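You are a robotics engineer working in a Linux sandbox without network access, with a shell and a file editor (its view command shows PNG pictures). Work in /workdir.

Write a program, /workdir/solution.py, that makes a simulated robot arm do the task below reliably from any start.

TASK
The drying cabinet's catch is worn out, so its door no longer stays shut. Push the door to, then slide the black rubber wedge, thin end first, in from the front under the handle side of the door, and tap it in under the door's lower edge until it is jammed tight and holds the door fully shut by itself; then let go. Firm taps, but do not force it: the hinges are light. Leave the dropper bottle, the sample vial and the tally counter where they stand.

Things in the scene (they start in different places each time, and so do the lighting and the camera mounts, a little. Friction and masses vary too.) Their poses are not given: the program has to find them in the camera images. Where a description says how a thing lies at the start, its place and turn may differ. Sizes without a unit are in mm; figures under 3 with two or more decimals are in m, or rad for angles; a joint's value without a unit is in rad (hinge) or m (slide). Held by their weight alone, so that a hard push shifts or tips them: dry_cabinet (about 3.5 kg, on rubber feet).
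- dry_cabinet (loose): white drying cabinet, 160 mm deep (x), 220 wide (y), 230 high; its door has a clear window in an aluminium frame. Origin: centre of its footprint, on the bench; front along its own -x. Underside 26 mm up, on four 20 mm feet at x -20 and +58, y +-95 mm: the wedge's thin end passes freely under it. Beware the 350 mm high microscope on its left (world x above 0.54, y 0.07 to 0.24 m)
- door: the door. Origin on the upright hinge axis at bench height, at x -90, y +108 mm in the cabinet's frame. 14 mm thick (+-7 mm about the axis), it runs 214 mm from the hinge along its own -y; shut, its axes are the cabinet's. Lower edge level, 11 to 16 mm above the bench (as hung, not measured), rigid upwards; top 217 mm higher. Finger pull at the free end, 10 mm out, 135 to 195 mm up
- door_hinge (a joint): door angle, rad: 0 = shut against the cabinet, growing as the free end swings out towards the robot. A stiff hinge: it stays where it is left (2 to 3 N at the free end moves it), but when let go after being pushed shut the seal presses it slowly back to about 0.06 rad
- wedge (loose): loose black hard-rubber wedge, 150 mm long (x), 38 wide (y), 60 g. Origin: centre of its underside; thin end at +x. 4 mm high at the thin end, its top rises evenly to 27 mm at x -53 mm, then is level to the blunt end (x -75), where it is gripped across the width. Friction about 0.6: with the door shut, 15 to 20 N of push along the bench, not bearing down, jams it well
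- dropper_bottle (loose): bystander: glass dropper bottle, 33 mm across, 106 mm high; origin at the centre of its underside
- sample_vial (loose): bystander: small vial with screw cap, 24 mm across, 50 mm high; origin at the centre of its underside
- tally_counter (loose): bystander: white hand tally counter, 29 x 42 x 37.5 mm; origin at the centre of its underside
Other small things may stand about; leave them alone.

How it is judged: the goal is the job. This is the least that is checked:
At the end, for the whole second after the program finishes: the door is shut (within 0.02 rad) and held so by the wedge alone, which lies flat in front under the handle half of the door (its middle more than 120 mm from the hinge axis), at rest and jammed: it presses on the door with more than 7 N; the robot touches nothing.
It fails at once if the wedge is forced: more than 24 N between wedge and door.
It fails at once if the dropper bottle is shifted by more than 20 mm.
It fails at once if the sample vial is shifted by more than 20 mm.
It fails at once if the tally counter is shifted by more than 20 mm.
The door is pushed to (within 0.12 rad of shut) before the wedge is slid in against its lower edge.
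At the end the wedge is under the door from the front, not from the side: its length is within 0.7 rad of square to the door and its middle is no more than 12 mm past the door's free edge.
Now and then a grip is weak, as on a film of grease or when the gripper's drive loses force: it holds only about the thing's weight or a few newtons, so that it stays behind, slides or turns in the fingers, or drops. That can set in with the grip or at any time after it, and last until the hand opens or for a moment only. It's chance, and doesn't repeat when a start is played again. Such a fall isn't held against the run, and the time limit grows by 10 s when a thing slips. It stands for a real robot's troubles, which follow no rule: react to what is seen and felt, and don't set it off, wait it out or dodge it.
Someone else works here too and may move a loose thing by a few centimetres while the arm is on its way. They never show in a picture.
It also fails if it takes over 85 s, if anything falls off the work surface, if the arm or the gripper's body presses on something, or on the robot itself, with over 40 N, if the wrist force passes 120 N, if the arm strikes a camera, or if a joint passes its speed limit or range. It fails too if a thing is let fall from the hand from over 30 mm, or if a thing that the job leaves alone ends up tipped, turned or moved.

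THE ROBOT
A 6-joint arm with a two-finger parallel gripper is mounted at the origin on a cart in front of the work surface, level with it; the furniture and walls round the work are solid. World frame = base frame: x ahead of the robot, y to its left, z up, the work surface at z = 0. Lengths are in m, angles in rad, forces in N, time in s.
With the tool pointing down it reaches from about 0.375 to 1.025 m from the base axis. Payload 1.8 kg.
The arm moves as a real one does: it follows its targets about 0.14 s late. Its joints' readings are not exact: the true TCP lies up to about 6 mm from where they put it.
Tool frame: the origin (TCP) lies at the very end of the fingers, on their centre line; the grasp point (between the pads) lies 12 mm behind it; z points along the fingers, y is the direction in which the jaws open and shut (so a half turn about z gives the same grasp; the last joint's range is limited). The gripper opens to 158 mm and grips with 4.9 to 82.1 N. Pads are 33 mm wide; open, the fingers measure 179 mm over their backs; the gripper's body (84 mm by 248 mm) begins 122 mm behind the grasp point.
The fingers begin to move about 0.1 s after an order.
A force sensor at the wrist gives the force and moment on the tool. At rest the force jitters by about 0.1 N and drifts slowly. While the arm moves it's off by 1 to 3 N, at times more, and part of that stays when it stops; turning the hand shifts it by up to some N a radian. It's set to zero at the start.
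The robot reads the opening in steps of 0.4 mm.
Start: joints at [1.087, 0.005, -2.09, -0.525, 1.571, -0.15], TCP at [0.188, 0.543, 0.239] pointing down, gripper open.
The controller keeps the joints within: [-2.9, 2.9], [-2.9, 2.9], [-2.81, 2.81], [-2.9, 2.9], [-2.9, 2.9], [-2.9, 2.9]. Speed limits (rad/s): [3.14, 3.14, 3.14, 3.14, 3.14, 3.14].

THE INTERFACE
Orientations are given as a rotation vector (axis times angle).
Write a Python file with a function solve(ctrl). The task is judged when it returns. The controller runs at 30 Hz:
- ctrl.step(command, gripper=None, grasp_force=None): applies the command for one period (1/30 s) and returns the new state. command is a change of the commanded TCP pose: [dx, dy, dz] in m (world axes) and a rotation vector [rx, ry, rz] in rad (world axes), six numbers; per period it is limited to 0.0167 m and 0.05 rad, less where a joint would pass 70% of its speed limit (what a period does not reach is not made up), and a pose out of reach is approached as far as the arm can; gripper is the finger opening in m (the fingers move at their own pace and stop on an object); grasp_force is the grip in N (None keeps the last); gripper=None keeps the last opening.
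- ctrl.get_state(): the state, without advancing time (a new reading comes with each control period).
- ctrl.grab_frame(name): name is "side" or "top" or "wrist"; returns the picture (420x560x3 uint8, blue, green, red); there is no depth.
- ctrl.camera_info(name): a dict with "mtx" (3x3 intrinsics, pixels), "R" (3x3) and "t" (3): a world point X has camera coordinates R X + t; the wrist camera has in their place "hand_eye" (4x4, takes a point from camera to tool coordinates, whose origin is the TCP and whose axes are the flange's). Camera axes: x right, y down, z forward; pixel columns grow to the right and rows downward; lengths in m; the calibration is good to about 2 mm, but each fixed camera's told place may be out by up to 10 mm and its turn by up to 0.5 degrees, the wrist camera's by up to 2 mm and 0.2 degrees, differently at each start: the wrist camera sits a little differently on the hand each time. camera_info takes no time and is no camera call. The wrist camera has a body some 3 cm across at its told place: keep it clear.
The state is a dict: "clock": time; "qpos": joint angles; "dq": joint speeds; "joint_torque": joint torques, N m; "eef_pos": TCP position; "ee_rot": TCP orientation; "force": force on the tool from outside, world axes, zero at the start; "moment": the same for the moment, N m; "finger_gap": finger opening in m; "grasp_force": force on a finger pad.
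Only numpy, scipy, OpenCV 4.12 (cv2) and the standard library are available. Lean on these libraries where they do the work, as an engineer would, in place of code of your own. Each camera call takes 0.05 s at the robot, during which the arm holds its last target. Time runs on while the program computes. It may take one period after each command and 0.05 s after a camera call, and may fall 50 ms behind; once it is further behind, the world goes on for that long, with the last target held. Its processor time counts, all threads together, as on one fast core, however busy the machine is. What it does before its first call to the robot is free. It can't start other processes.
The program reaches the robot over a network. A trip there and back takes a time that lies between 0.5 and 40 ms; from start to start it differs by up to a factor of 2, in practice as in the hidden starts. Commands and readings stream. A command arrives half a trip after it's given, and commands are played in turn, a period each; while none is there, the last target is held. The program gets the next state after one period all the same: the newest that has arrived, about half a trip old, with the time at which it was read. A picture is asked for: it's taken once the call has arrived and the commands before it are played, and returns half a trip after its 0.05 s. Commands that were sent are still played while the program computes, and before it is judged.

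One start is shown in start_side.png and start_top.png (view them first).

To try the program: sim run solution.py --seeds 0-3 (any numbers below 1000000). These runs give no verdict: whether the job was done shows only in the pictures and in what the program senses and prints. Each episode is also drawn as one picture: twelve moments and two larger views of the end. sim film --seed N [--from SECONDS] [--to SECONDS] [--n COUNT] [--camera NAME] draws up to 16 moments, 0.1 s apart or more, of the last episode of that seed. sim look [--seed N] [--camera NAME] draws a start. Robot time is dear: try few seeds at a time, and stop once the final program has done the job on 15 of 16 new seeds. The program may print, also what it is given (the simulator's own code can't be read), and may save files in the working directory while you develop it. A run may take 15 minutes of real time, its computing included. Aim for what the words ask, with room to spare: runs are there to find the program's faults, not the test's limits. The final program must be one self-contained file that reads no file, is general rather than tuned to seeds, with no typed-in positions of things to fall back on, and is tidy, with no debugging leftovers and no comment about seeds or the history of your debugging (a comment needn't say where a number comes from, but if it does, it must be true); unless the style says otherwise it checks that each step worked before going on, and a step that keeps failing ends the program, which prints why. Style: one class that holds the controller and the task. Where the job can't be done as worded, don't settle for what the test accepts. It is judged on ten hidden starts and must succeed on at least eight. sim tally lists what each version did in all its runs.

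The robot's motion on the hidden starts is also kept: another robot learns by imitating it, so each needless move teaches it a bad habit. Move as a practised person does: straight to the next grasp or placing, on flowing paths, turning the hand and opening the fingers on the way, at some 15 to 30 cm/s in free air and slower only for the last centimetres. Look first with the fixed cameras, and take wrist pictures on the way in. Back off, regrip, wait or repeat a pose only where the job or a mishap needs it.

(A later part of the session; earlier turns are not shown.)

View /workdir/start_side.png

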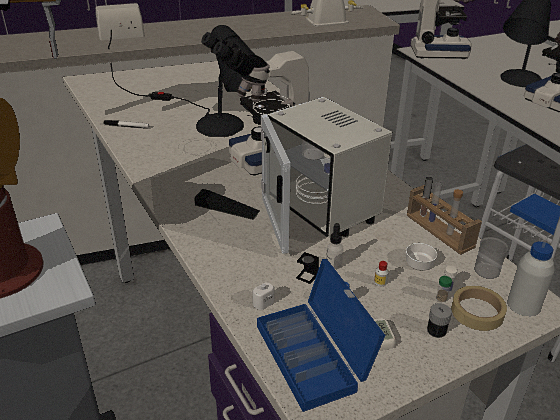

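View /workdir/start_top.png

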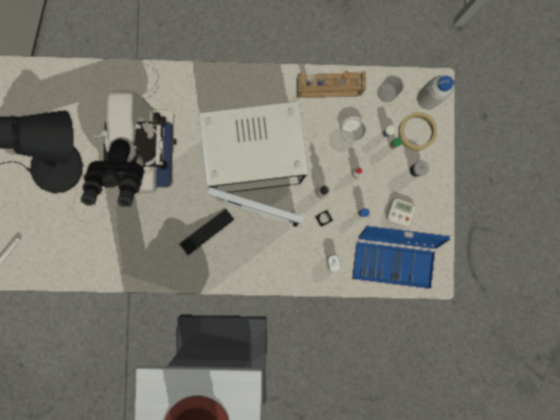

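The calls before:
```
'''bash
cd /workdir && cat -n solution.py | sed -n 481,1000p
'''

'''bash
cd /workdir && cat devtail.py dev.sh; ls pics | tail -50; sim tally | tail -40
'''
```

```text
   481	# ----------------------------------------------------------------------------------------- the job
   482	
   483	class DoorWedger:
   484	    def __init__(self, ctrl):
   485	        self.ctrl = ctrl
   486	        self.state = ctrl.get_state()
   487	        tool_x = Rotation.from_rotvec(self.state["ee_rot"]).apply((1, 0, 0))
   488	        self.pose = np.r_[self.state["eef_pos"], np.arctan2(tool_x[1], tool_x[0]), 0.0]
   489	        self.sent = deque([np.r_[self.state["clock"], self.pose]], maxlen=12)
   490	        self.forces = deque([self.state["force"]], maxlen=15)
   491	        self.speed = 0.0
   492	        self.gap = self.state["finger_gap"]
   493	        self.camera_shift = {"top": np.zeros(3), "side": np.zeros(3)}
   494	        self.cabinet = self.door_angle = self.wedge = None
   495	        self.ends_told_apart = False    # a clear picture has shown which end of the wedge is the thin one
   496	        self.straddling = False         # the open fingers are on either side of the wedge
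   497	
   498	    def run(self):
   499	        self.survey()
   500	        self.push_door_to()
   501	        self.look_for_wedge()
   502	        for _ in range(MAX_ATTEMPTS):
   503	            if self.state["clock"] > TIME_LIMIT:
   504	                break
   505	            if not self.wedge_lined_up():
   506	                self.move_wedge()
   507	            elif self.tap_wedge_home() and self.let_go_and_check():
   508	                return
   509	        raise JobFailed("the wedge still does not hold the door shut after repeated tries")
   510	
   511	    # ---- moving
   512	
   513	    def step(self, pose, trim=True):
   514	        """Command a pose. With `trim`, also work off the slow error between past commands and the readings."""
   515	        command = np.r_[pose[:3] - self.pose[:3], (hand_rotation(pose) * hand_rotation(self.pose).inv()).as_rotvec()]
   516	        self.sent.append(np.r_[self.state["clock"], pose])
   517	        if trim:
   518	            times, *coordinates = np.transpose(self.sent)
   519	            due = np.array([np.interp(self.state["clock"] - LAG, times, values) for values in coordinates])
   520	            turn = hand_rotation(due) * Rotation.from_rotvec(self.state["ee_rot"]).inv()
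   521	            pace = np.linalg.norm((pose - due) * METRIC) / LAG
   522	            command += np.r_[due[:3] - self.state["eef_pos"], turn.as_rotvec()] * 0.1 / (1 + (pace / 0.08) ** 2)
   523	        self.state = self.ctrl.step(command, self.gap, GRIP_FORCE)
   524	        self.pose = pose
   525	        self.forces.append(self.state["force"])
   526	
   527	    def hold(self, seconds):
   528	        for _ in range(round(seconds / PERIOD)):
   529	            self.step(self.pose)
   530	        self.speed = 0.0
   531	
   532	    def force(self, samples):
   533	        """The mean of the last few force readings."""
   534	        return np.mean(list(self.forces)[-samples:], axis=0)
   535	
   536	    def follow(self, path, leave=0.0, top_speed=SPEED, end_speed=0.02, end_length=0.0, max_force=14.0,
   537	               abort=lambda: False):
   538	        """Follow a path until the length `leave` is left, and return that rest; None if the move was cut short."""
   539	        length = arc_length(path)
   540	        limits = speed_limits(path, length, top_speed, end_speed, end_length)
   541	        rest_force, done = self.force(15), 0.0
   542	        while done < length[-1] - leave:
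   543	            self.speed = min(self.speed + ACCELERATION * PERIOD, np.interp(done, length, limits))
   544	            done += self.speed * PERIOD
   545	            self.step(np.array([np.interp(done, length, values) for values in path.T]))
   546	            if np.linalg.norm(self.force(3) - rest_force) > max_force or abort():
   547	                self.speed = 0.0
   548	                return None
   549	        return np.vstack([self.pose, path[length > done + 1e-4], path[-1]])
   550	
   551	    def free_route(self, head, tail, door_angle):
   552	        """A route for the empty hand, passing above the wedge."""
   553	        def room(poses):
   554	            return np.concatenate([hand_room(poses, self.gap, self.cabinet, door_angle), poses[..., 2:3] - 0.035], -1)
   555	
   556	        return route(head, tail, room)[0]
   557	
   558	    def way_out(self):
   559	        """How the empty hand starts a move: upwards from the bench, backwards from the door."""
   560	        if self.pose[2] < 0.05:
   561	            return [self.pose, raised(self.pose, 0.025), raised(self.pose, 0.06)]
   562	        if hand_room(self.pose, self.gap, self.cabinet, self.door_angle)[1] < MIN_ROOM:
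   563	            return [self.pose, advanced(self.pose, self.cabinet[2], -0.03)]
   564	        return [self.pose]
   565	
   566	    def back_off(self):
   567	        """After a mishap: free the fingers, rise clear and find the wedge again."""
   568	        self.straddling = False
   569	        self.follow(curve(self.pose, raised(self.pose, 0.06)), max_force=np.inf)
   570	        self.look_for_wedge()
   571	
   572	    # ---- looking
   573	
   574	    def view(self, name, grey, before):
   575	        """A picture with its geometry; the wrist camera's was taken soon after the state `before`."""
   576	        info = self.ctrl.camera_info(name)
   577	        if name == "wrist":
   578	            turn = Rotation.from_rotvec([before["ee_rot"], self.state["ee_rot"]]).mean((0.7, 0.3)).as_matrix()
   579	            centre = 0.7 * before["eef_pos"] + 0.3 * self.state["eef_pos"] + turn @ info["hand_eye"][:3, 3]
   580	            rotation = (turn @ info["hand_eye"][:3, :3]).T
   581	            mask = hand_mask(info, self.state["finger_gap"], grey.shape)
   582	        else:
   583	            rotation, centre, mask = info["R"], self.camera_shift[name] - info["R"].T @ info["t"], None
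   584	        return View(grey, info["mtx"] @ np.c_[rotation, -rotation @ centre], centre, mask)
   585	
   586	    def look(self, name):
   587	        before = self.state
   588	        grey = cv2.cvtColor(self.ctrl.grab_frame(name), cv2.COLOR_BGR2GRAY).astype(np.float32)
   589	        self.state = self.ctrl.get_state()
   590	        return self.view(name, grey, before)
   591	
   592	    def cameras_for_wedge(self):
   593	        """The cameras in the order of how well they should see the wedge now."""
   594	        outline = to_world(self.wedge, np.c_[WEDGE_FOOTPRINT, np.full(len(WEDGE_FOOTPRINT), 0.01)])
   595	        seen = visible(self.view("wrist", np.zeros(PICTURE_SIZE), self.state), outline, self.cabinet, self.door_angle)
   596	        return ("wrist", "side") if seen.mean() > 0.45 and self.ends_told_apart else ("side", "wrist")
   597	
   598	    def survey(self):
   599	        """Find the cabinet, the door and the wedge with the fixed cameras."""
   600	        top, side = self.look("top"), self.look("side")
   601	        from_top, top_quality = find_cabinet(top, np.array([0.7, 0, 0]), 0.27, np.arange(-0.32, 0.33, 0.08))
   602	        from_side, side_quality = find_cabinet(side, from_top, 0.06, (-0.08, 0, 0.08))
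   603	        if min(top_quality, side_quality) < 0.7:
   604	            raise JobFailed("no upright cabinet in view; it may have toppled")
   605	        angles = np.arange(0, 1, 0.015)
   606	        self.door_angle = angles[np.argmax(door_evidence(top, from_top, angles) + door_evidence(side, from_side, angles))]
   607	        wedge, quality = find_wedge(top, to_world(from_top, (-0.2, 0.1)), 0.25, np.arange(0, np.pi, np.pi / 20),
   608	                                    from_top, self.door_angle)
   609	        if quality < 0.45:
   610	            raise JobFailed("no wedge in view in front of the door; it may be trapped behind it")
   611	        self.cabinet, self.wedge = from_top, wedge
   612	        self.camera_shift["side"][:2] = from_top[:2] - from_side[:2]
   613	        self.correct_cabinet(np.r_[(from_top[:2] + from_side[:2]) / 2, from_top[2]])
   614	
   615	    def correct_cabinet(self, cabinet):
   616	        """Take a better estimate of the cabinet's pose, and shift what the fixed cameras tell to agree with it."""
   617	        error = np.r_[cabinet[:2] - self.cabinet[:2], 0]
   618	        self.camera_shift = {name: shift + error for name, shift in self.camera_shift.items()}
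   619	        self.cabinet, self.wedge = cabinet, self.wedge + error
   620	
   621	    def watch_cabinet(self):
   622	        """Follow the cabinet if it has been moved. Returns whether it has; None if it is not seen."""
   623	        cabinet, quality = find_cabinet(self.look("side"), self.cabinet, 0.06, (-0.08, 0, 0.08))
   624	        if quality < 0.7:
   625	            return None
   626	        moved = np.linalg.norm(cabinet[:2] - self.cabinet[:2]) > 0.008
   627	        if moved:
   628	            self.cabinet = cabinet
   629	        return moved
   630	
   631	    def measure_door(self):
   632	        """The cabinet's pose and the door's angle from a wrist picture taken above them."""
   633	        view = self.look("wrist")
   634	        cabinet = fit_cabinet_front(view, self.cabinet)
   635	        if cabinet is None:
   636	            raise JobFailed("the cabinet's front edge is not where it should be")
   637	        return cabinet, fit_door_angle(view, cabinet)
   638	
   639	    def see_wedge(self, name, reach=0.05, spread=0.32):
   640	        """Update the wedge's pose from one picture; returns whether it was seen."""
   641	        view, scene, ranges = self.look(name), (self.cabinet, self.door_angle), (0.012, 0.005, 0.003)
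   642	        wedge, shown, share = fit_wedge(view, self.wedge, ranges, *scene)
   643	        if share < 0.8:
   644	            yaws = self.wedge[2] + np.arange(-spread, spread + 0.01, 0.16)
   645	            other = fit_wedge(view, find_wedge(view, self.wedge, reach, yaws, *scene)[0], ranges, *scene)
   646	            if other[2] > share:
   647	                wedge, shown, share = other
   648	        if shown > 0.7 and (share < 0.9 or not self.ends_told_apart):
   649	            other = fit_wedge(view, wedge + (0, 0, np.pi), ranges, *scene)
   650	            if other[2] > share + 0.1 * self.ends_told_apart:
   651	                wedge, shown, share = other
   652	            self.ends_told_apart = self.ends_told_apart or (share > 0.8 and shown > 0.9)
   653	        if share < 0.62:
   654	            return False
   655	        self.wedge = wedge
   656	        self.last = (view, wedge, shown, share)
   657	        return True
   658	
   659	    def look_for_wedge(self, spread=0.32):
   660	        """Find the wedge near where it was, or failing that further afield."""
   661	        for search in ((0.05, spread), (0.2, 1.6)):
   662	            seen = False
   663	            for name in self.cameras_for_wedge():
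   664	                seen = self.see_wedge(name, *search) or seen
   665	                if seen and self.ends_told_apart:
   666	                    break
   667	            if seen:
   668	                return
   669	        raise JobFailed("lost sight of the wedge")
   670	
   671	    # ---- the door
   672	
   673	    def hand_at_door(self, angle):
   674	        place = to_world(door_pose(self.cabinet, angle), (DOOR_BOX[0][0] - PAD_HALF, -PUSH_RADIUS))
   675	        return np.r_[place, PUSH_HEIGHT, self.cabinet[2], PUSH_TILT]
   676	
   677	    def route_to_door(self):
   678	        """To the door's top rail, and on with the door until the cabinet's front is in the wrist camera's view."""
   679	        angles = np.linspace(self.door_angle + 0.25, min(self.door_angle, 0.22), 3)
   680	        return self.free_route([self.pose], [self.hand_at_door(angle) for angle in angles], self.door_angle)
   681	
   682	    def push_door_to(self):
   683	        self.gap = 0.0
   684	        path = self.route_to_door()
   685	        path = self.follow(path, leave=arc_length(path)[-1] / 2)
   686	        if path is not None:
   687	            moved = self.watch_cabinet()
   688	            if moved is None:
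   689	                raise JobFailed("the cabinet is no longer upright where it stood; it may have toppled")
   690	            pushing = PUSH_RADIUS * (max(self.door_angle - 0.22, 0) + 0.16)
   691	            path = self.follow(self.route_to_door() if moved else path, end_speed=0.075, end_length=pushing)
   692	        if path is None:
   693	            raise JobFailed("something blocks the hand or the door")
   694	        self.correct_cabinet(self.measure_door()[0])
   695	        for target in (0.025, 0.0):
   696	            self.follow(curve(self.pose, self.hand_at_door(target)), top_speed=0.06, end_speed=0.012, max_force=5.0)
   697	            self.hold(0.1)
   698	            if self.measure_door()[1] < 0.08:
   699	                self.door_angle = DOOR_AJAR
   700	                return
   701	        raise JobFailed("the door does not close")
   702	
   703	    # ---- bringing the wedge to the door
   704	
   705	    def room(self, poses, gap):
   706	        return hand_room(np.asarray(poses), gap, self.cabinet, self.door_angle)
   707	
   708	    def wedge_room(self, wedges, rightmost):
   709	        """For each pose of the wedge, its clearances to the door, the microscope and the bystanders' side,
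   710	        and how safely its centre of mass lies on the bench."""
   711	        points = footprints(wedges)
   712	        sides = [box_distance(to_local(door_pose(self.cabinet, self.door_angle), points), DOOR_FOOTPRINT),
   713	                 box_distance(points, np.array(MICROSCOPE[0])[:, :2]), points[..., 1] - rightmost]
   714	        return np.stack([*np.min(sides, -1), on_bench(wedges) + MIN_ROOM], -1)
   715	
   716	    def right_limit(self, *wedges):
   717	        """The bystanders stand right of the cabinet: the wedge goes no further that way than in these poses."""
   718	        return min(footprints(np.array(wedges))[..., 1].min(), to_world(self.cabinet, (0, -CABINET_SIDE))[1]) - COMFORT
   719	
   720	    def lane(self, depth):
   721	        """The wedge's pose square to the door, with its thin end `depth` past the face of the shut door."""
   722	        return np.r_[to_world(self.cabinet, (DOOR_FACE + depth - HALF_LENGTH, HINGE[1] - LANE)), self.cabinet[2]]
   723	
   724	    def entry(self, grasp):
   725	        return hand_on(self.lane(min(grasp.depth - 0.012, -0.022)), grasp)
   726	
   727	    def usable_grasps(self):
   728	        """The grasps with which the wedge can be delivered and then tapped, each with its best depth."""
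   729	        options = [Grasp(*option) for option in product((BLUNT_GRIP, -0.03, 0.0), (0, -np.pi),
   730	                                                        (0.1, 0.0, 0.25, 0.45, -0.15, -0.3, -0.45),
   731	                                                        (0.022, 0.005, -0.025, -0.06))]
   732	        lanes = {depth: self.lane(depth) for depth in {grasp.depth for grasp in options}}
< truncated lines 253-273 >
... room
   754	
   755	    def carry_route(self, start, grasp):
   756	        """From the hand's pose `start` to under the door, a centimetre above the bench."""
   757	        def room(poses):
   758	            wedge_room = self.wedge_room(wedge_in_hand(poses, grasp), rightmost) + (0.006, 0, 0, 0)
   759	            return np.concatenate([self.room(poses, 2 * HALF_WIDTH), wedge_room], -1)
   760	
   761	        entry, goal = self.entry(grasp), hand_on(self.lane(grasp.depth), grasp)
   762	        entry[2], goal[2] = start[2] + 0.004, start[2] + 0.0015
   763	        rightmost = self.right_limit(wedge_in_hand(start, grasp), wedge_in_hand(entry, grasp))
   764	        overlap = max(MIN_ROOM - self.wedge_room(wedge_in_hand(start, grasp), rightmost)[0], 0)
   765	        clear = raised(advanced(start, self.cabinet[2], -overlap), 0.003 if overlap else 0.011)
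   766	        return route([start, clear], [entry, (entry + goal) / 2, goal], room, free=(0, 1, 3), count=5)
   767	
   768	    def choose_swing(self, grasps):
   769	        """The best push with the fingertips that leaves room for a grasp, or None."""
   770	        def grasp_cost(wedge):
   771	            cost, room = self.rate_grasps(wedge, grasps)
   772	            return np.min(np.where(room > 1.5 * MIN_ROOM, cost + 60 * np.maximum(0.028 - room, 0), np.inf))
   773	
   774	        angles, options = np.arange(0, 1.9, 0.2), []
   775	        rightmost = self.right_limit(self.wedge)
   776	        for along, sense in product((-0.055, -0.036), (1, -1)):
   777	            wedges = [swung(self.wedge, along, sense * angle) for angle in angles]
   778	            gaps = self.wedge_room(np.array(wedges), rightmost)
   779	            clear = np.all(np.minimum.accumulate(gaps) > np.minimum(gaps[0] - 0.004, (-0.015, 0.003, 0, 0.025)), 1)
   780	            after = [grasp_cost(wedge) if free else np.inf for wedge, free in zip(wedges, clear)]
   781	            for yaw, tilt in product((0, -0.5, 0.5), (0.25, 0.6)):
   782	                swing = Swing(along, sense * angles[-1], self.cabinet[2] + yaw, tilt)
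   783	                poses = swing_poses(self.wedge, swing)
   784	                room = np.minimum.accumulate(self.room([raised(poses[0], 0.05), *poses], 0).min(-1))[1:]
   785	                cost = after + 60 * np.maximum(0.012 - room, 0) + 0.3 * (angles + tilt) + 10 * along + 0.2 * abs(yaw)
   786	                options += [(cost[k], swing._replace(angle=sense * angles[k])) for k in range(2, len(angles))
   787	                            if room[k] > MIN_ROOM / 2 and np.isfinite(cost[k])]
   788	        return min(options)[1] if options else None
   789	
   790	    def choose_drag(self):
   791	        """Where on the wedge to press for dragging it, and the hand's yaw: the first choice with enough room."""
   792	        options = list(product((-0.028, -0.064, 0.02), self.cabinet[2] + np.array([0, -0.5, 0.5])))
   793	        poses = np.array([hand_on_top(self.wedge, along, yaw) for along, yaw in options])
   794	        room = np.minimum(self.room([poses, raised(poses, 0.05)], 0).min((0, 2)), MIN_ROOM)
   795	        if room.max() < 0:
   796	            raise JobFailed("there is no room to grasp the wedge or to pull it free")
   797	        return options[room.argmax()]
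   798	
   799	    def move_wedge(self):
   800	        """Carry the wedge to the door; where it cannot be grasped, swing or drag it into the open instead."""
   801	        grasps = self.usable_grasps()
   802	        cost, room = self.rate_grasps(self.wedge, grasps)
   803	        for grasp in [grasps[k] for k in np.argsort(cost) if room[k] > MIN_ROOM][:3]:
   804	            if self.carry_route(hand_on(self.wedge, grasp), grasp)[1] > MIN_ROOM / 2:
   805	                if self.reach_down(lambda wedge: hand_on(wedge, grasp), GRASP_GAP):
   806	                    self.carry(grasp)
   807	                return
   808	        swing = self.choose_swing(grasps)
   809	        if swing:
   810	            if self.reach_down(lambda wedge: swing_poses(wedge, swing)[0], 0.0):
   811	                self.swing_wedge(swing)
   812	            return
   813	        along, yaw = self.choose_drag()
   814	        if self.reach_down(lambda wedge: hand_on_top(wedge, along, yaw), 0.0):
   815	            self.drag_wedge()
   816	
   817	    def reach_down(self, pose_at, gap):
   818	        """Bring the fingers down to pose_at(wedge), checking the wedge's place on the way in.
   819	        Returns False if that needs a new plan."""
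   820	        goal, head = pose_at(self.wedge), self.way_out()
   821	        least_room = min(self.room(goal, gap).min(), MIN_ROOM) - 0.003
   822	        held_gap, self.gap, self.speed = self.gap, gap, 0.0
   823	        path = self.free_route(head, [raised(goal, 0.075), raised(goal, 0.04), goal], self.door_angle)
   824	        if self.pose[2] < 0.05:         # the fingers change their opening only once they are above the wedge
   825	            self.gap = held_gap
   826	            path = self.follow(path, leave=arc_length(path)[-1] - 0.03, max_force=25.0)
   827	            self.gap = gap
   828	        self.straddling = False
   829	        for leave in (0.13, 0.045):
   830	            path = path if path is None else self.follow(path, leave)
   831	            if path is None:
   832	                break
   833	            self.look_for_wedge()
   834	            change = pose_at(self.wedge) - path[-1]
   835	            if np.linalg.norm(change * METRIC) > 0.4 * leave or self.room(path[-1] + change, gap).min() < least_room:
   836	                return False
   837	            blend = np.minimum(arc_length(path) / (leave - 0.025), 1)
   838	            path = path + np.outer(blend ** 2 * (3 - 2 * blend), change)
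   839	        if path is not None and self.follow(path, max_force=9.0) is not None:
   840	            return True
   841	        self.back_off()
   842	        return False
   843	
   844	    def swing_wedge(self, swing):
   845	        poses = swing_poses(self.wedge, swing, step=0.1)
   846	        pushed = self.follow(curve(self.pose, *poses[1:]), top_speed=0.15) is not None
   847	        self.wedge = swung(self.wedge, swing.along, swing.angle)
   848	        if pushed:
   849	            self.hold(0.1)
   850	            self.look_for_wedge()
   851	        else:
   852	            self.back_off()
   853	
   854	    def drag_wedge(self):
   855	        """Press on the wedge with the fingertips and pull it away from the cabinet."""
   856	        self.hold(0.15)
   857	        rest_force, lowest = self.force(3), self.pose[2] - 0.022
   858	        while (self.force(1) - rest_force)[2] < 2 and self.pose[2] > lowest:
   859	            self.step(raised(self.pose, -0.0005), trim=False)
   860	        for _ in range(round(DRAG_LENGTH / DRAG_SPEED / PERIOD)):
   861	            if np.hypot(*self.pose[:2]) < 0.39 or on_bench(self.wedge) < 0.015:
   862	                break
   863	            pose = advanced(self.pose, self.cabinet[2], -DRAG_SPEED * PERIOD)
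   864	            pose[4] = min(pose[4], reachable_tilt(pose[:2], DRAG_TILT))
   865	            pose[2] += PAD_HALF * (np.sin(pose[4]) - np.sin(self.pose[4]))
   866	            pose[2] += np.clip(4e-5 * ((self.force(1) - rest_force)[2] - DRAG_FORCE), -0.0004, 0.0004)
   867	            self.wedge[:2] += pose[:2] - self.pose[:2]
   868	            self.step(pose, trim=False)
   869	        self.hold(0.1)
   870	        self.look_for_wedge(spread=0.64)
   871	
   872	    def carry(self, grasp):
   873	        """Grip the wedge, take it to the door, slide its thin end under, and release it."""
   874	        def slipped():
   875	            return abs(self.state["finger_gap"] - 2 * HALF_WIDTH) > 0.004
   876	
   877	        self.gap = 0.02
   878	        self.hold(0.1)
   879	        self.watch_cabinet()
   880	        path, _ = self.carry_route(self.pose, grasp)
   881	        for _ in range(15):
   882	            if not slipped():
   883	                break
   884	            self.step(self.pose)
   885	        set_down = self.pose[2] + 0.002
   886	        if not slipped() and self.follow(path, max_force=18.0, abort=slipped) is None:
   887	            if self.pose[2] > set_down and (self.force(2) - self.force(15))[2] < 5:
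   888	                self.follow(curve(self.pose, raised(self.pose, set_down - self.pose[2])), max_force=5.0)
   889	        self.wedge = wedge_in_hand(self.pose, grasp)
   890	        self.gap = RELEASE_GAP
   891	        self.hold(0.27)
   892	        if self.see_wedge("wrist"):
   893	            x, y = to_local(self.wedge, self.pose[:2])
   894	            self.straddling = abs(y) < 0.008 and x < HALF_LENGTH
   895	        else:
   896	            self.back_off()
   897	
   898	    # ---- tapping it in
   899	
   900	    def wedge_lined_up(self):
   901	        """Whether the wedge points under the handle side of the door, near enough to be pushed in."""
   902	        x, y = to_local(self.cabinet, to_world(self.wedge, (HALF_LENGTH, 0)))
   903	        return (x > DOOR_FACE - 0.085 and abs(HINGE[1] - y - LANE) < 0.02
   904	                and abs(wrap(self.wedge[2] - self.cabinet[2])) < 0.15
   905	                and joint_room(hand_behind(self.wedge, self.hand_turn(), 0.006)).min() > MIN_ROOM / 2)
   906	
   907	    def hand_turn(self):
   908	        return -np.pi if self.pose[3] < -np.pi / 2 else 0
   909	
   910	    def tap_wedge_home(self):
   911	        """Slide the wedge in with the fingertips until the door is shut, then tap it tight."""
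   912	        turn = self.hand_turn()
   913	
   914	        def behind(wedge, gap=0.006):
   915	            return hand_behind(wedge, turn, gap)
   916	
   917	        if self.straddling:
   918	            self.follow(curve(self.pose, behind(self.wedge)), end_speed=0.04)
   919	        elif not self.reach_down(behind, TAP_GAP):
   920	            return False
   921	        self.gap, self.straddling = TAP_GAP, False
   922	        self.hold(0.3)
   923	        rest_force, yaw = self.force(4), self.wedge[2]
   924	
   925	        def push():
   926	            """The push along the wedge, how hard the fingers bear down, and the push less the friction that adds."""
   927	            force = self.state["force"] - rest_force
   928	            along = -force[:2] @ heading(yaw)
   929	            return along, force[2], along - WEDGE_FRICTION * max(force[2], 0)
   930	
   931	        def depth():
   932	            return to_local(self.cabinet, self.pose[:2])[0] + PAD_HALF + 2 * HALF_LENGTH - DOOR_FACE
   933	
   934	        while push()[2] < 5.0 and depth() < 0.08:
   935	            along, down, _ = push()
   936	            touching = depth() > 0.02 and max(along, abs(down)) > 2.2
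   937	            speed = 0.018 if touching else np.interp(depth(), (0.0, 0.03), (0.1, 0.03))
   938	            self.speed = min(self.speed + ACCELERATION * PERIOD, speed)
   939	            pose = advanced(self.pose, yaw, self.speed * PERIOD)
   940	            pose[2] += touching * np.clip(4e-5 * (down - 1), -0.0003, 0.0004)
   941	            pose[4] += np.clip(behind(np.r_[pose[:2] + (HALF_LENGTH + PAD_HALF) * heading(yaw), yaw], 0)[4] - pose[4], -0.01, 0.01)
   942	            self.step(pose, trim=not touching)
   943	        jammed = depth() < 0.08 and self.tap(yaw, push)
   944	        self.wedge = np.r_[self.pose[:2] + (HALF_LENGTH + PAD_HALF + 0.005) * heading(yaw), yaw]
   945	        if not jammed:
   946	            self.back_off()
   947	        return jammed
   948	
   949	    def tap(self, yaw, push):
   950	        """Tap a little deeper each time until the push is firm. Returns whether it became so.
   951	
   952	        The arm gives under a push in a way that makes the fingers bear down, so a stroke
   953	        runs level up to the wedge and is then aimed upwards as well as inwards."""
   954	        line = np.r_[self.pose[:2], TAP_HEIGHT + PAD_HALF * abs(np.sin(self.pose[4])), self.pose[3:]]
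   955	        depth, rise, firmest, given = 0.010, 0.0, 0.0, 0.0
   956	
   957	        def contact():
   958	            return (self.state["eef_pos"] - line[:3])[:2] @ heading(yaw)
   959	
   960	        def stroke(goal, steps, climb):
   961	            start, felt = self.pose, []
   962	            for progress in (1 - np.cos(np.linspace(0, np.pi, steps + 1)[1:])) / 2:
   963	                share = np.array([progress, progress, np.interp(progress, climb, (0, 1)), 1, 1])
   964	                self.step(start + (goal - start) * share, trim=False)
   965	                felt.append(push())
   966	            return felt
   967	
   968	        reached = contact()
   969	        stroke(advanced(line, yaw, reached - TAP_DRAW), 6, (0, 0.6))
   970	        for _ in range(MAX_TAPS):
   971	            goal = raised(advanced(line, yaw, reached + depth), 0.68 * depth + rise)
   972	            felt = stroke(goal, 7, (TAP_DRAW / (TAP_DRAW + depth), 1)) + stroke(goal, 4, (0, 1))
   973	            before, reached = reached, contact()
   974	            felt = np.array(felt + stroke(advanced(line, yaw, reached - TAP_DRAW), 7, (0, 0.6)))
   975	            along, down, driving = felt[np.argsort(felt[:, 2])[-3:]].mean(0)
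   976	            self.note("tap", depth, rise, along, down, driving, felt[:, 0].max(), felt[:, 1].min(), reached - before)
   977	            # Once the cabinet itself starts to give, the wedge goes on without the push getting firmer.
   978	            given = given + reached - before if driving - firmest < 300 * (reached - before) else 0.0
   979	            firmest = max(firmest, driving)
   980	            if driving > JAMMED_FORCE or given > (0.003 if driving > 0.8 * JAMMED_FORCE else 0.009):
   981	                break
   982	            depth += np.clip(0.0005 * (TAP_FORCE - driving), 0.0007, 0.003)
   983	            rise += np.clip(0.0001 * (down - 4), -0.0003, 0.001)
   984	        return firmest > LEAST_FORCE
   985	
   986	    def note(self, *a):
   987	        pass
   988	
   989	    def let_go_and_check(self):
   990	        """Withdraw the hand to where the wrist camera sees the top of the door; returns whether it is shut."""
   991	        turn, yaw = self.hand_turn(), self.cabinet[2]
   992	        ahead, height, tilt = (-0.015, 0.275, -0.05) if turn else (-0.095, 0.22, 0.22)
   993	        above = np.r_[to_world(self.cabinet, (DOOR_FACE + ahead, HINGE[1] - LANE)), height, yaw + turn, tilt]
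   994	        path = self.free_route([self.pose, raised(advanced(self.pose, yaw, -0.006), 0.04)], [above], 0.0)
   995	        path = self.follow(path, leave=arc_length(path)[-1] - 0.14, max_force=np.inf)
   996	        if turn:                        # the fingers would hide the door; they are above the bystanders by now
   997	            self.gap = 0.15
   998	        self.follow(path)
   999	        self.hold(0.1)
  1000	        self.cabinet, angle = self.measure_door()
```

```text

import pickle as _pk, time as _tm, traceback as _tb
np.set_printoptions(precision=3,suppress=True,linewidth=200)
_L={'fr':[],'log':[],'ev':[]}
def _wrap(name,show):
    f=getattr(DoorWedger,name)
    def g(self,*a,**k):
        t=self.state['clock'];old=_L.get('tag');_L['tag']=name
        r=f(self,*a,**k);_L['tag']=old
        print('%5.2f-%5.2f %s'%(t,self.state['clock'],name),show(self,a,r));return r
    setattr(DoorWedger,name,g)
def _sw(s,a,r):
    _L['ev'].append((len(_L['fr'])-1,s.wedge.copy(),s.cabinet.copy(),r))
    return '%s %s %s shown %.2f share %.2f tcp %s'%(a[0],r,s.wedge,*(s.last[2:] if r else (0,0)),s.pose)
_wrap('see_wedge',_sw)
_wrap('survey',lambda s,a,r:(s.cabinet,round(float(s.door_angle),2),s.wedge))
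_wrap('measure_door',lambda s,a,r:r)
_wrap('watch_cabinet',lambda s,a,r:r)
_wrap('reach_down',lambda s,a,r:r)
_wrap('carry',lambda s,a,r:np.array(a[0]))
_wrap('swing_wedge',lambda s,a,r:np.array(a[0]))
_wrap('drag_wedge',lambda s,a,r:'')
_wrap('back_off',lambda s,a,r:'')
_wrap('tap',lambda s,a,r:r)
_wrap('tap_wedge_home',lambda s,a,r:r)
DoorWedger.note=lambda s,t,*a:print('   ',t,*['%.4f'%x for x in a])
_look=DoorWedger.look
def look(self,n):
    v=_look(self,n);_L['fr'].append((n,self.state['clock'],tuple(v._replace(grey=v.grey.astype('u1')))));return v
DoorWedger.look=look
_step=DoorWedger.step
def step(self,p,trim=True):
    _step(self,p,trim);_L['log'].append((p,self.state,_L.get('tag')))
DoorWedger.step=step
def solve(ctrl):
    cv2.setNumThreads(1)
    J=DoorWedger(ctrl)
    try:
        J.run();print('DONE',J.state['clock'])
        EXTRA(J)
    except JobFailed as e: print('STOPPED',e)
    except Exception: print(_tb.format_exc())
    n='%06d'%(abs(ctrl.camera_info('top')['t'][0])*1e8%1e6);print('id',n)
    _pk.dump(_L,open('d/r%s.pkl'%n,'wb'))
def EXTRA(J): pass
cat solution.py devtail.py $2 > dev.py; sim run dev.py --seeds $1 | tee -a runs.txt
F.png
F1.png
F2.png
S.png
T.png
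T0.png
T1.png
T2.png
T3.png
film_13_49.png
film_14_41.png
film_15_3.png
film_16_3.png
film_17_3.png
film_18_1.png
film_19_2.png
film_20_2.png
film_21_24.png
film_25_12.png
film_25_16.png
film_25_22.png
film_25_49.png
film_26_22.png
film_30_12.png
film_30_16.png
film_30_22.png
film_30_5.png
film_38_100.png
film_38_101.png
film_38_102.png
film_38_104.png
film_38_105.png
film_38_106.png
film_38_107.png
look_1.png
look_2.png
part_0_0.png
part_1_49.png
version 1, grab.py: 2 runs, on seeds 0-1; peak wrist force 1 N, highest fall 20 mm, largest shift of a thing to be left alone 0 mm
version 2, grab.py: 10 runs, on seeds 0-9; peak wrist force 1 N, highest fall 20 mm, largest shift of a thing to be left alone 0 mm
version 3, exp1.py: 3 runs, on seeds 3,41,49; peak wrist force 2 N, highest fall 10 mm, largest shift of a thing to be left alone 0 mm
version 4, exp2.py: 1 runs, on seeds 3; peak wrist force 21 N, highest fall 0 mm, largest shift of a thing to be left alone 0 mm
version 5, dev.py: 1 runs, on seeds 3; peak wrist force 25 N, highest fall 1 mm, largest shift of a thing to be left alone 0 mm
version 6, dev.py: 2 runs, on seeds 1-2; peak wrist force 16 N, highest fall 0 mm, largest shift of a thing to be left alone 0 mm
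version 7, dev.py: 2 runs, on seeds 2,24; peak wrist force 35 N, highest fall 1 mm, largest shift of a thing to be left alone 0 mm
version 8, dev.py: 4 runs, on seeds 12,16,22,49; peak wrist force 25 N, highest fall 1 mm, largest shift of a thing to be left alone 0 mm
version 9, dev.py: 1 runs, on seeds 22; peak wrist force 9 N, highest fall 0 mm, largest shift of a thing to be left alone 0 mm
version 10, dev.py: 4 runs, on seeds 5,12,16,22; peak wrist force 26 N, highest fall 1 mm, largest shift of a thing to be left alone 0 mm
version 11, dev.py: 8 runs, on seeds 100-107; peak wrist force 26 N, highest fall 17 mm, largest shift of a thing to be left alone 0 mm
The program as it stands hasn't run.
```

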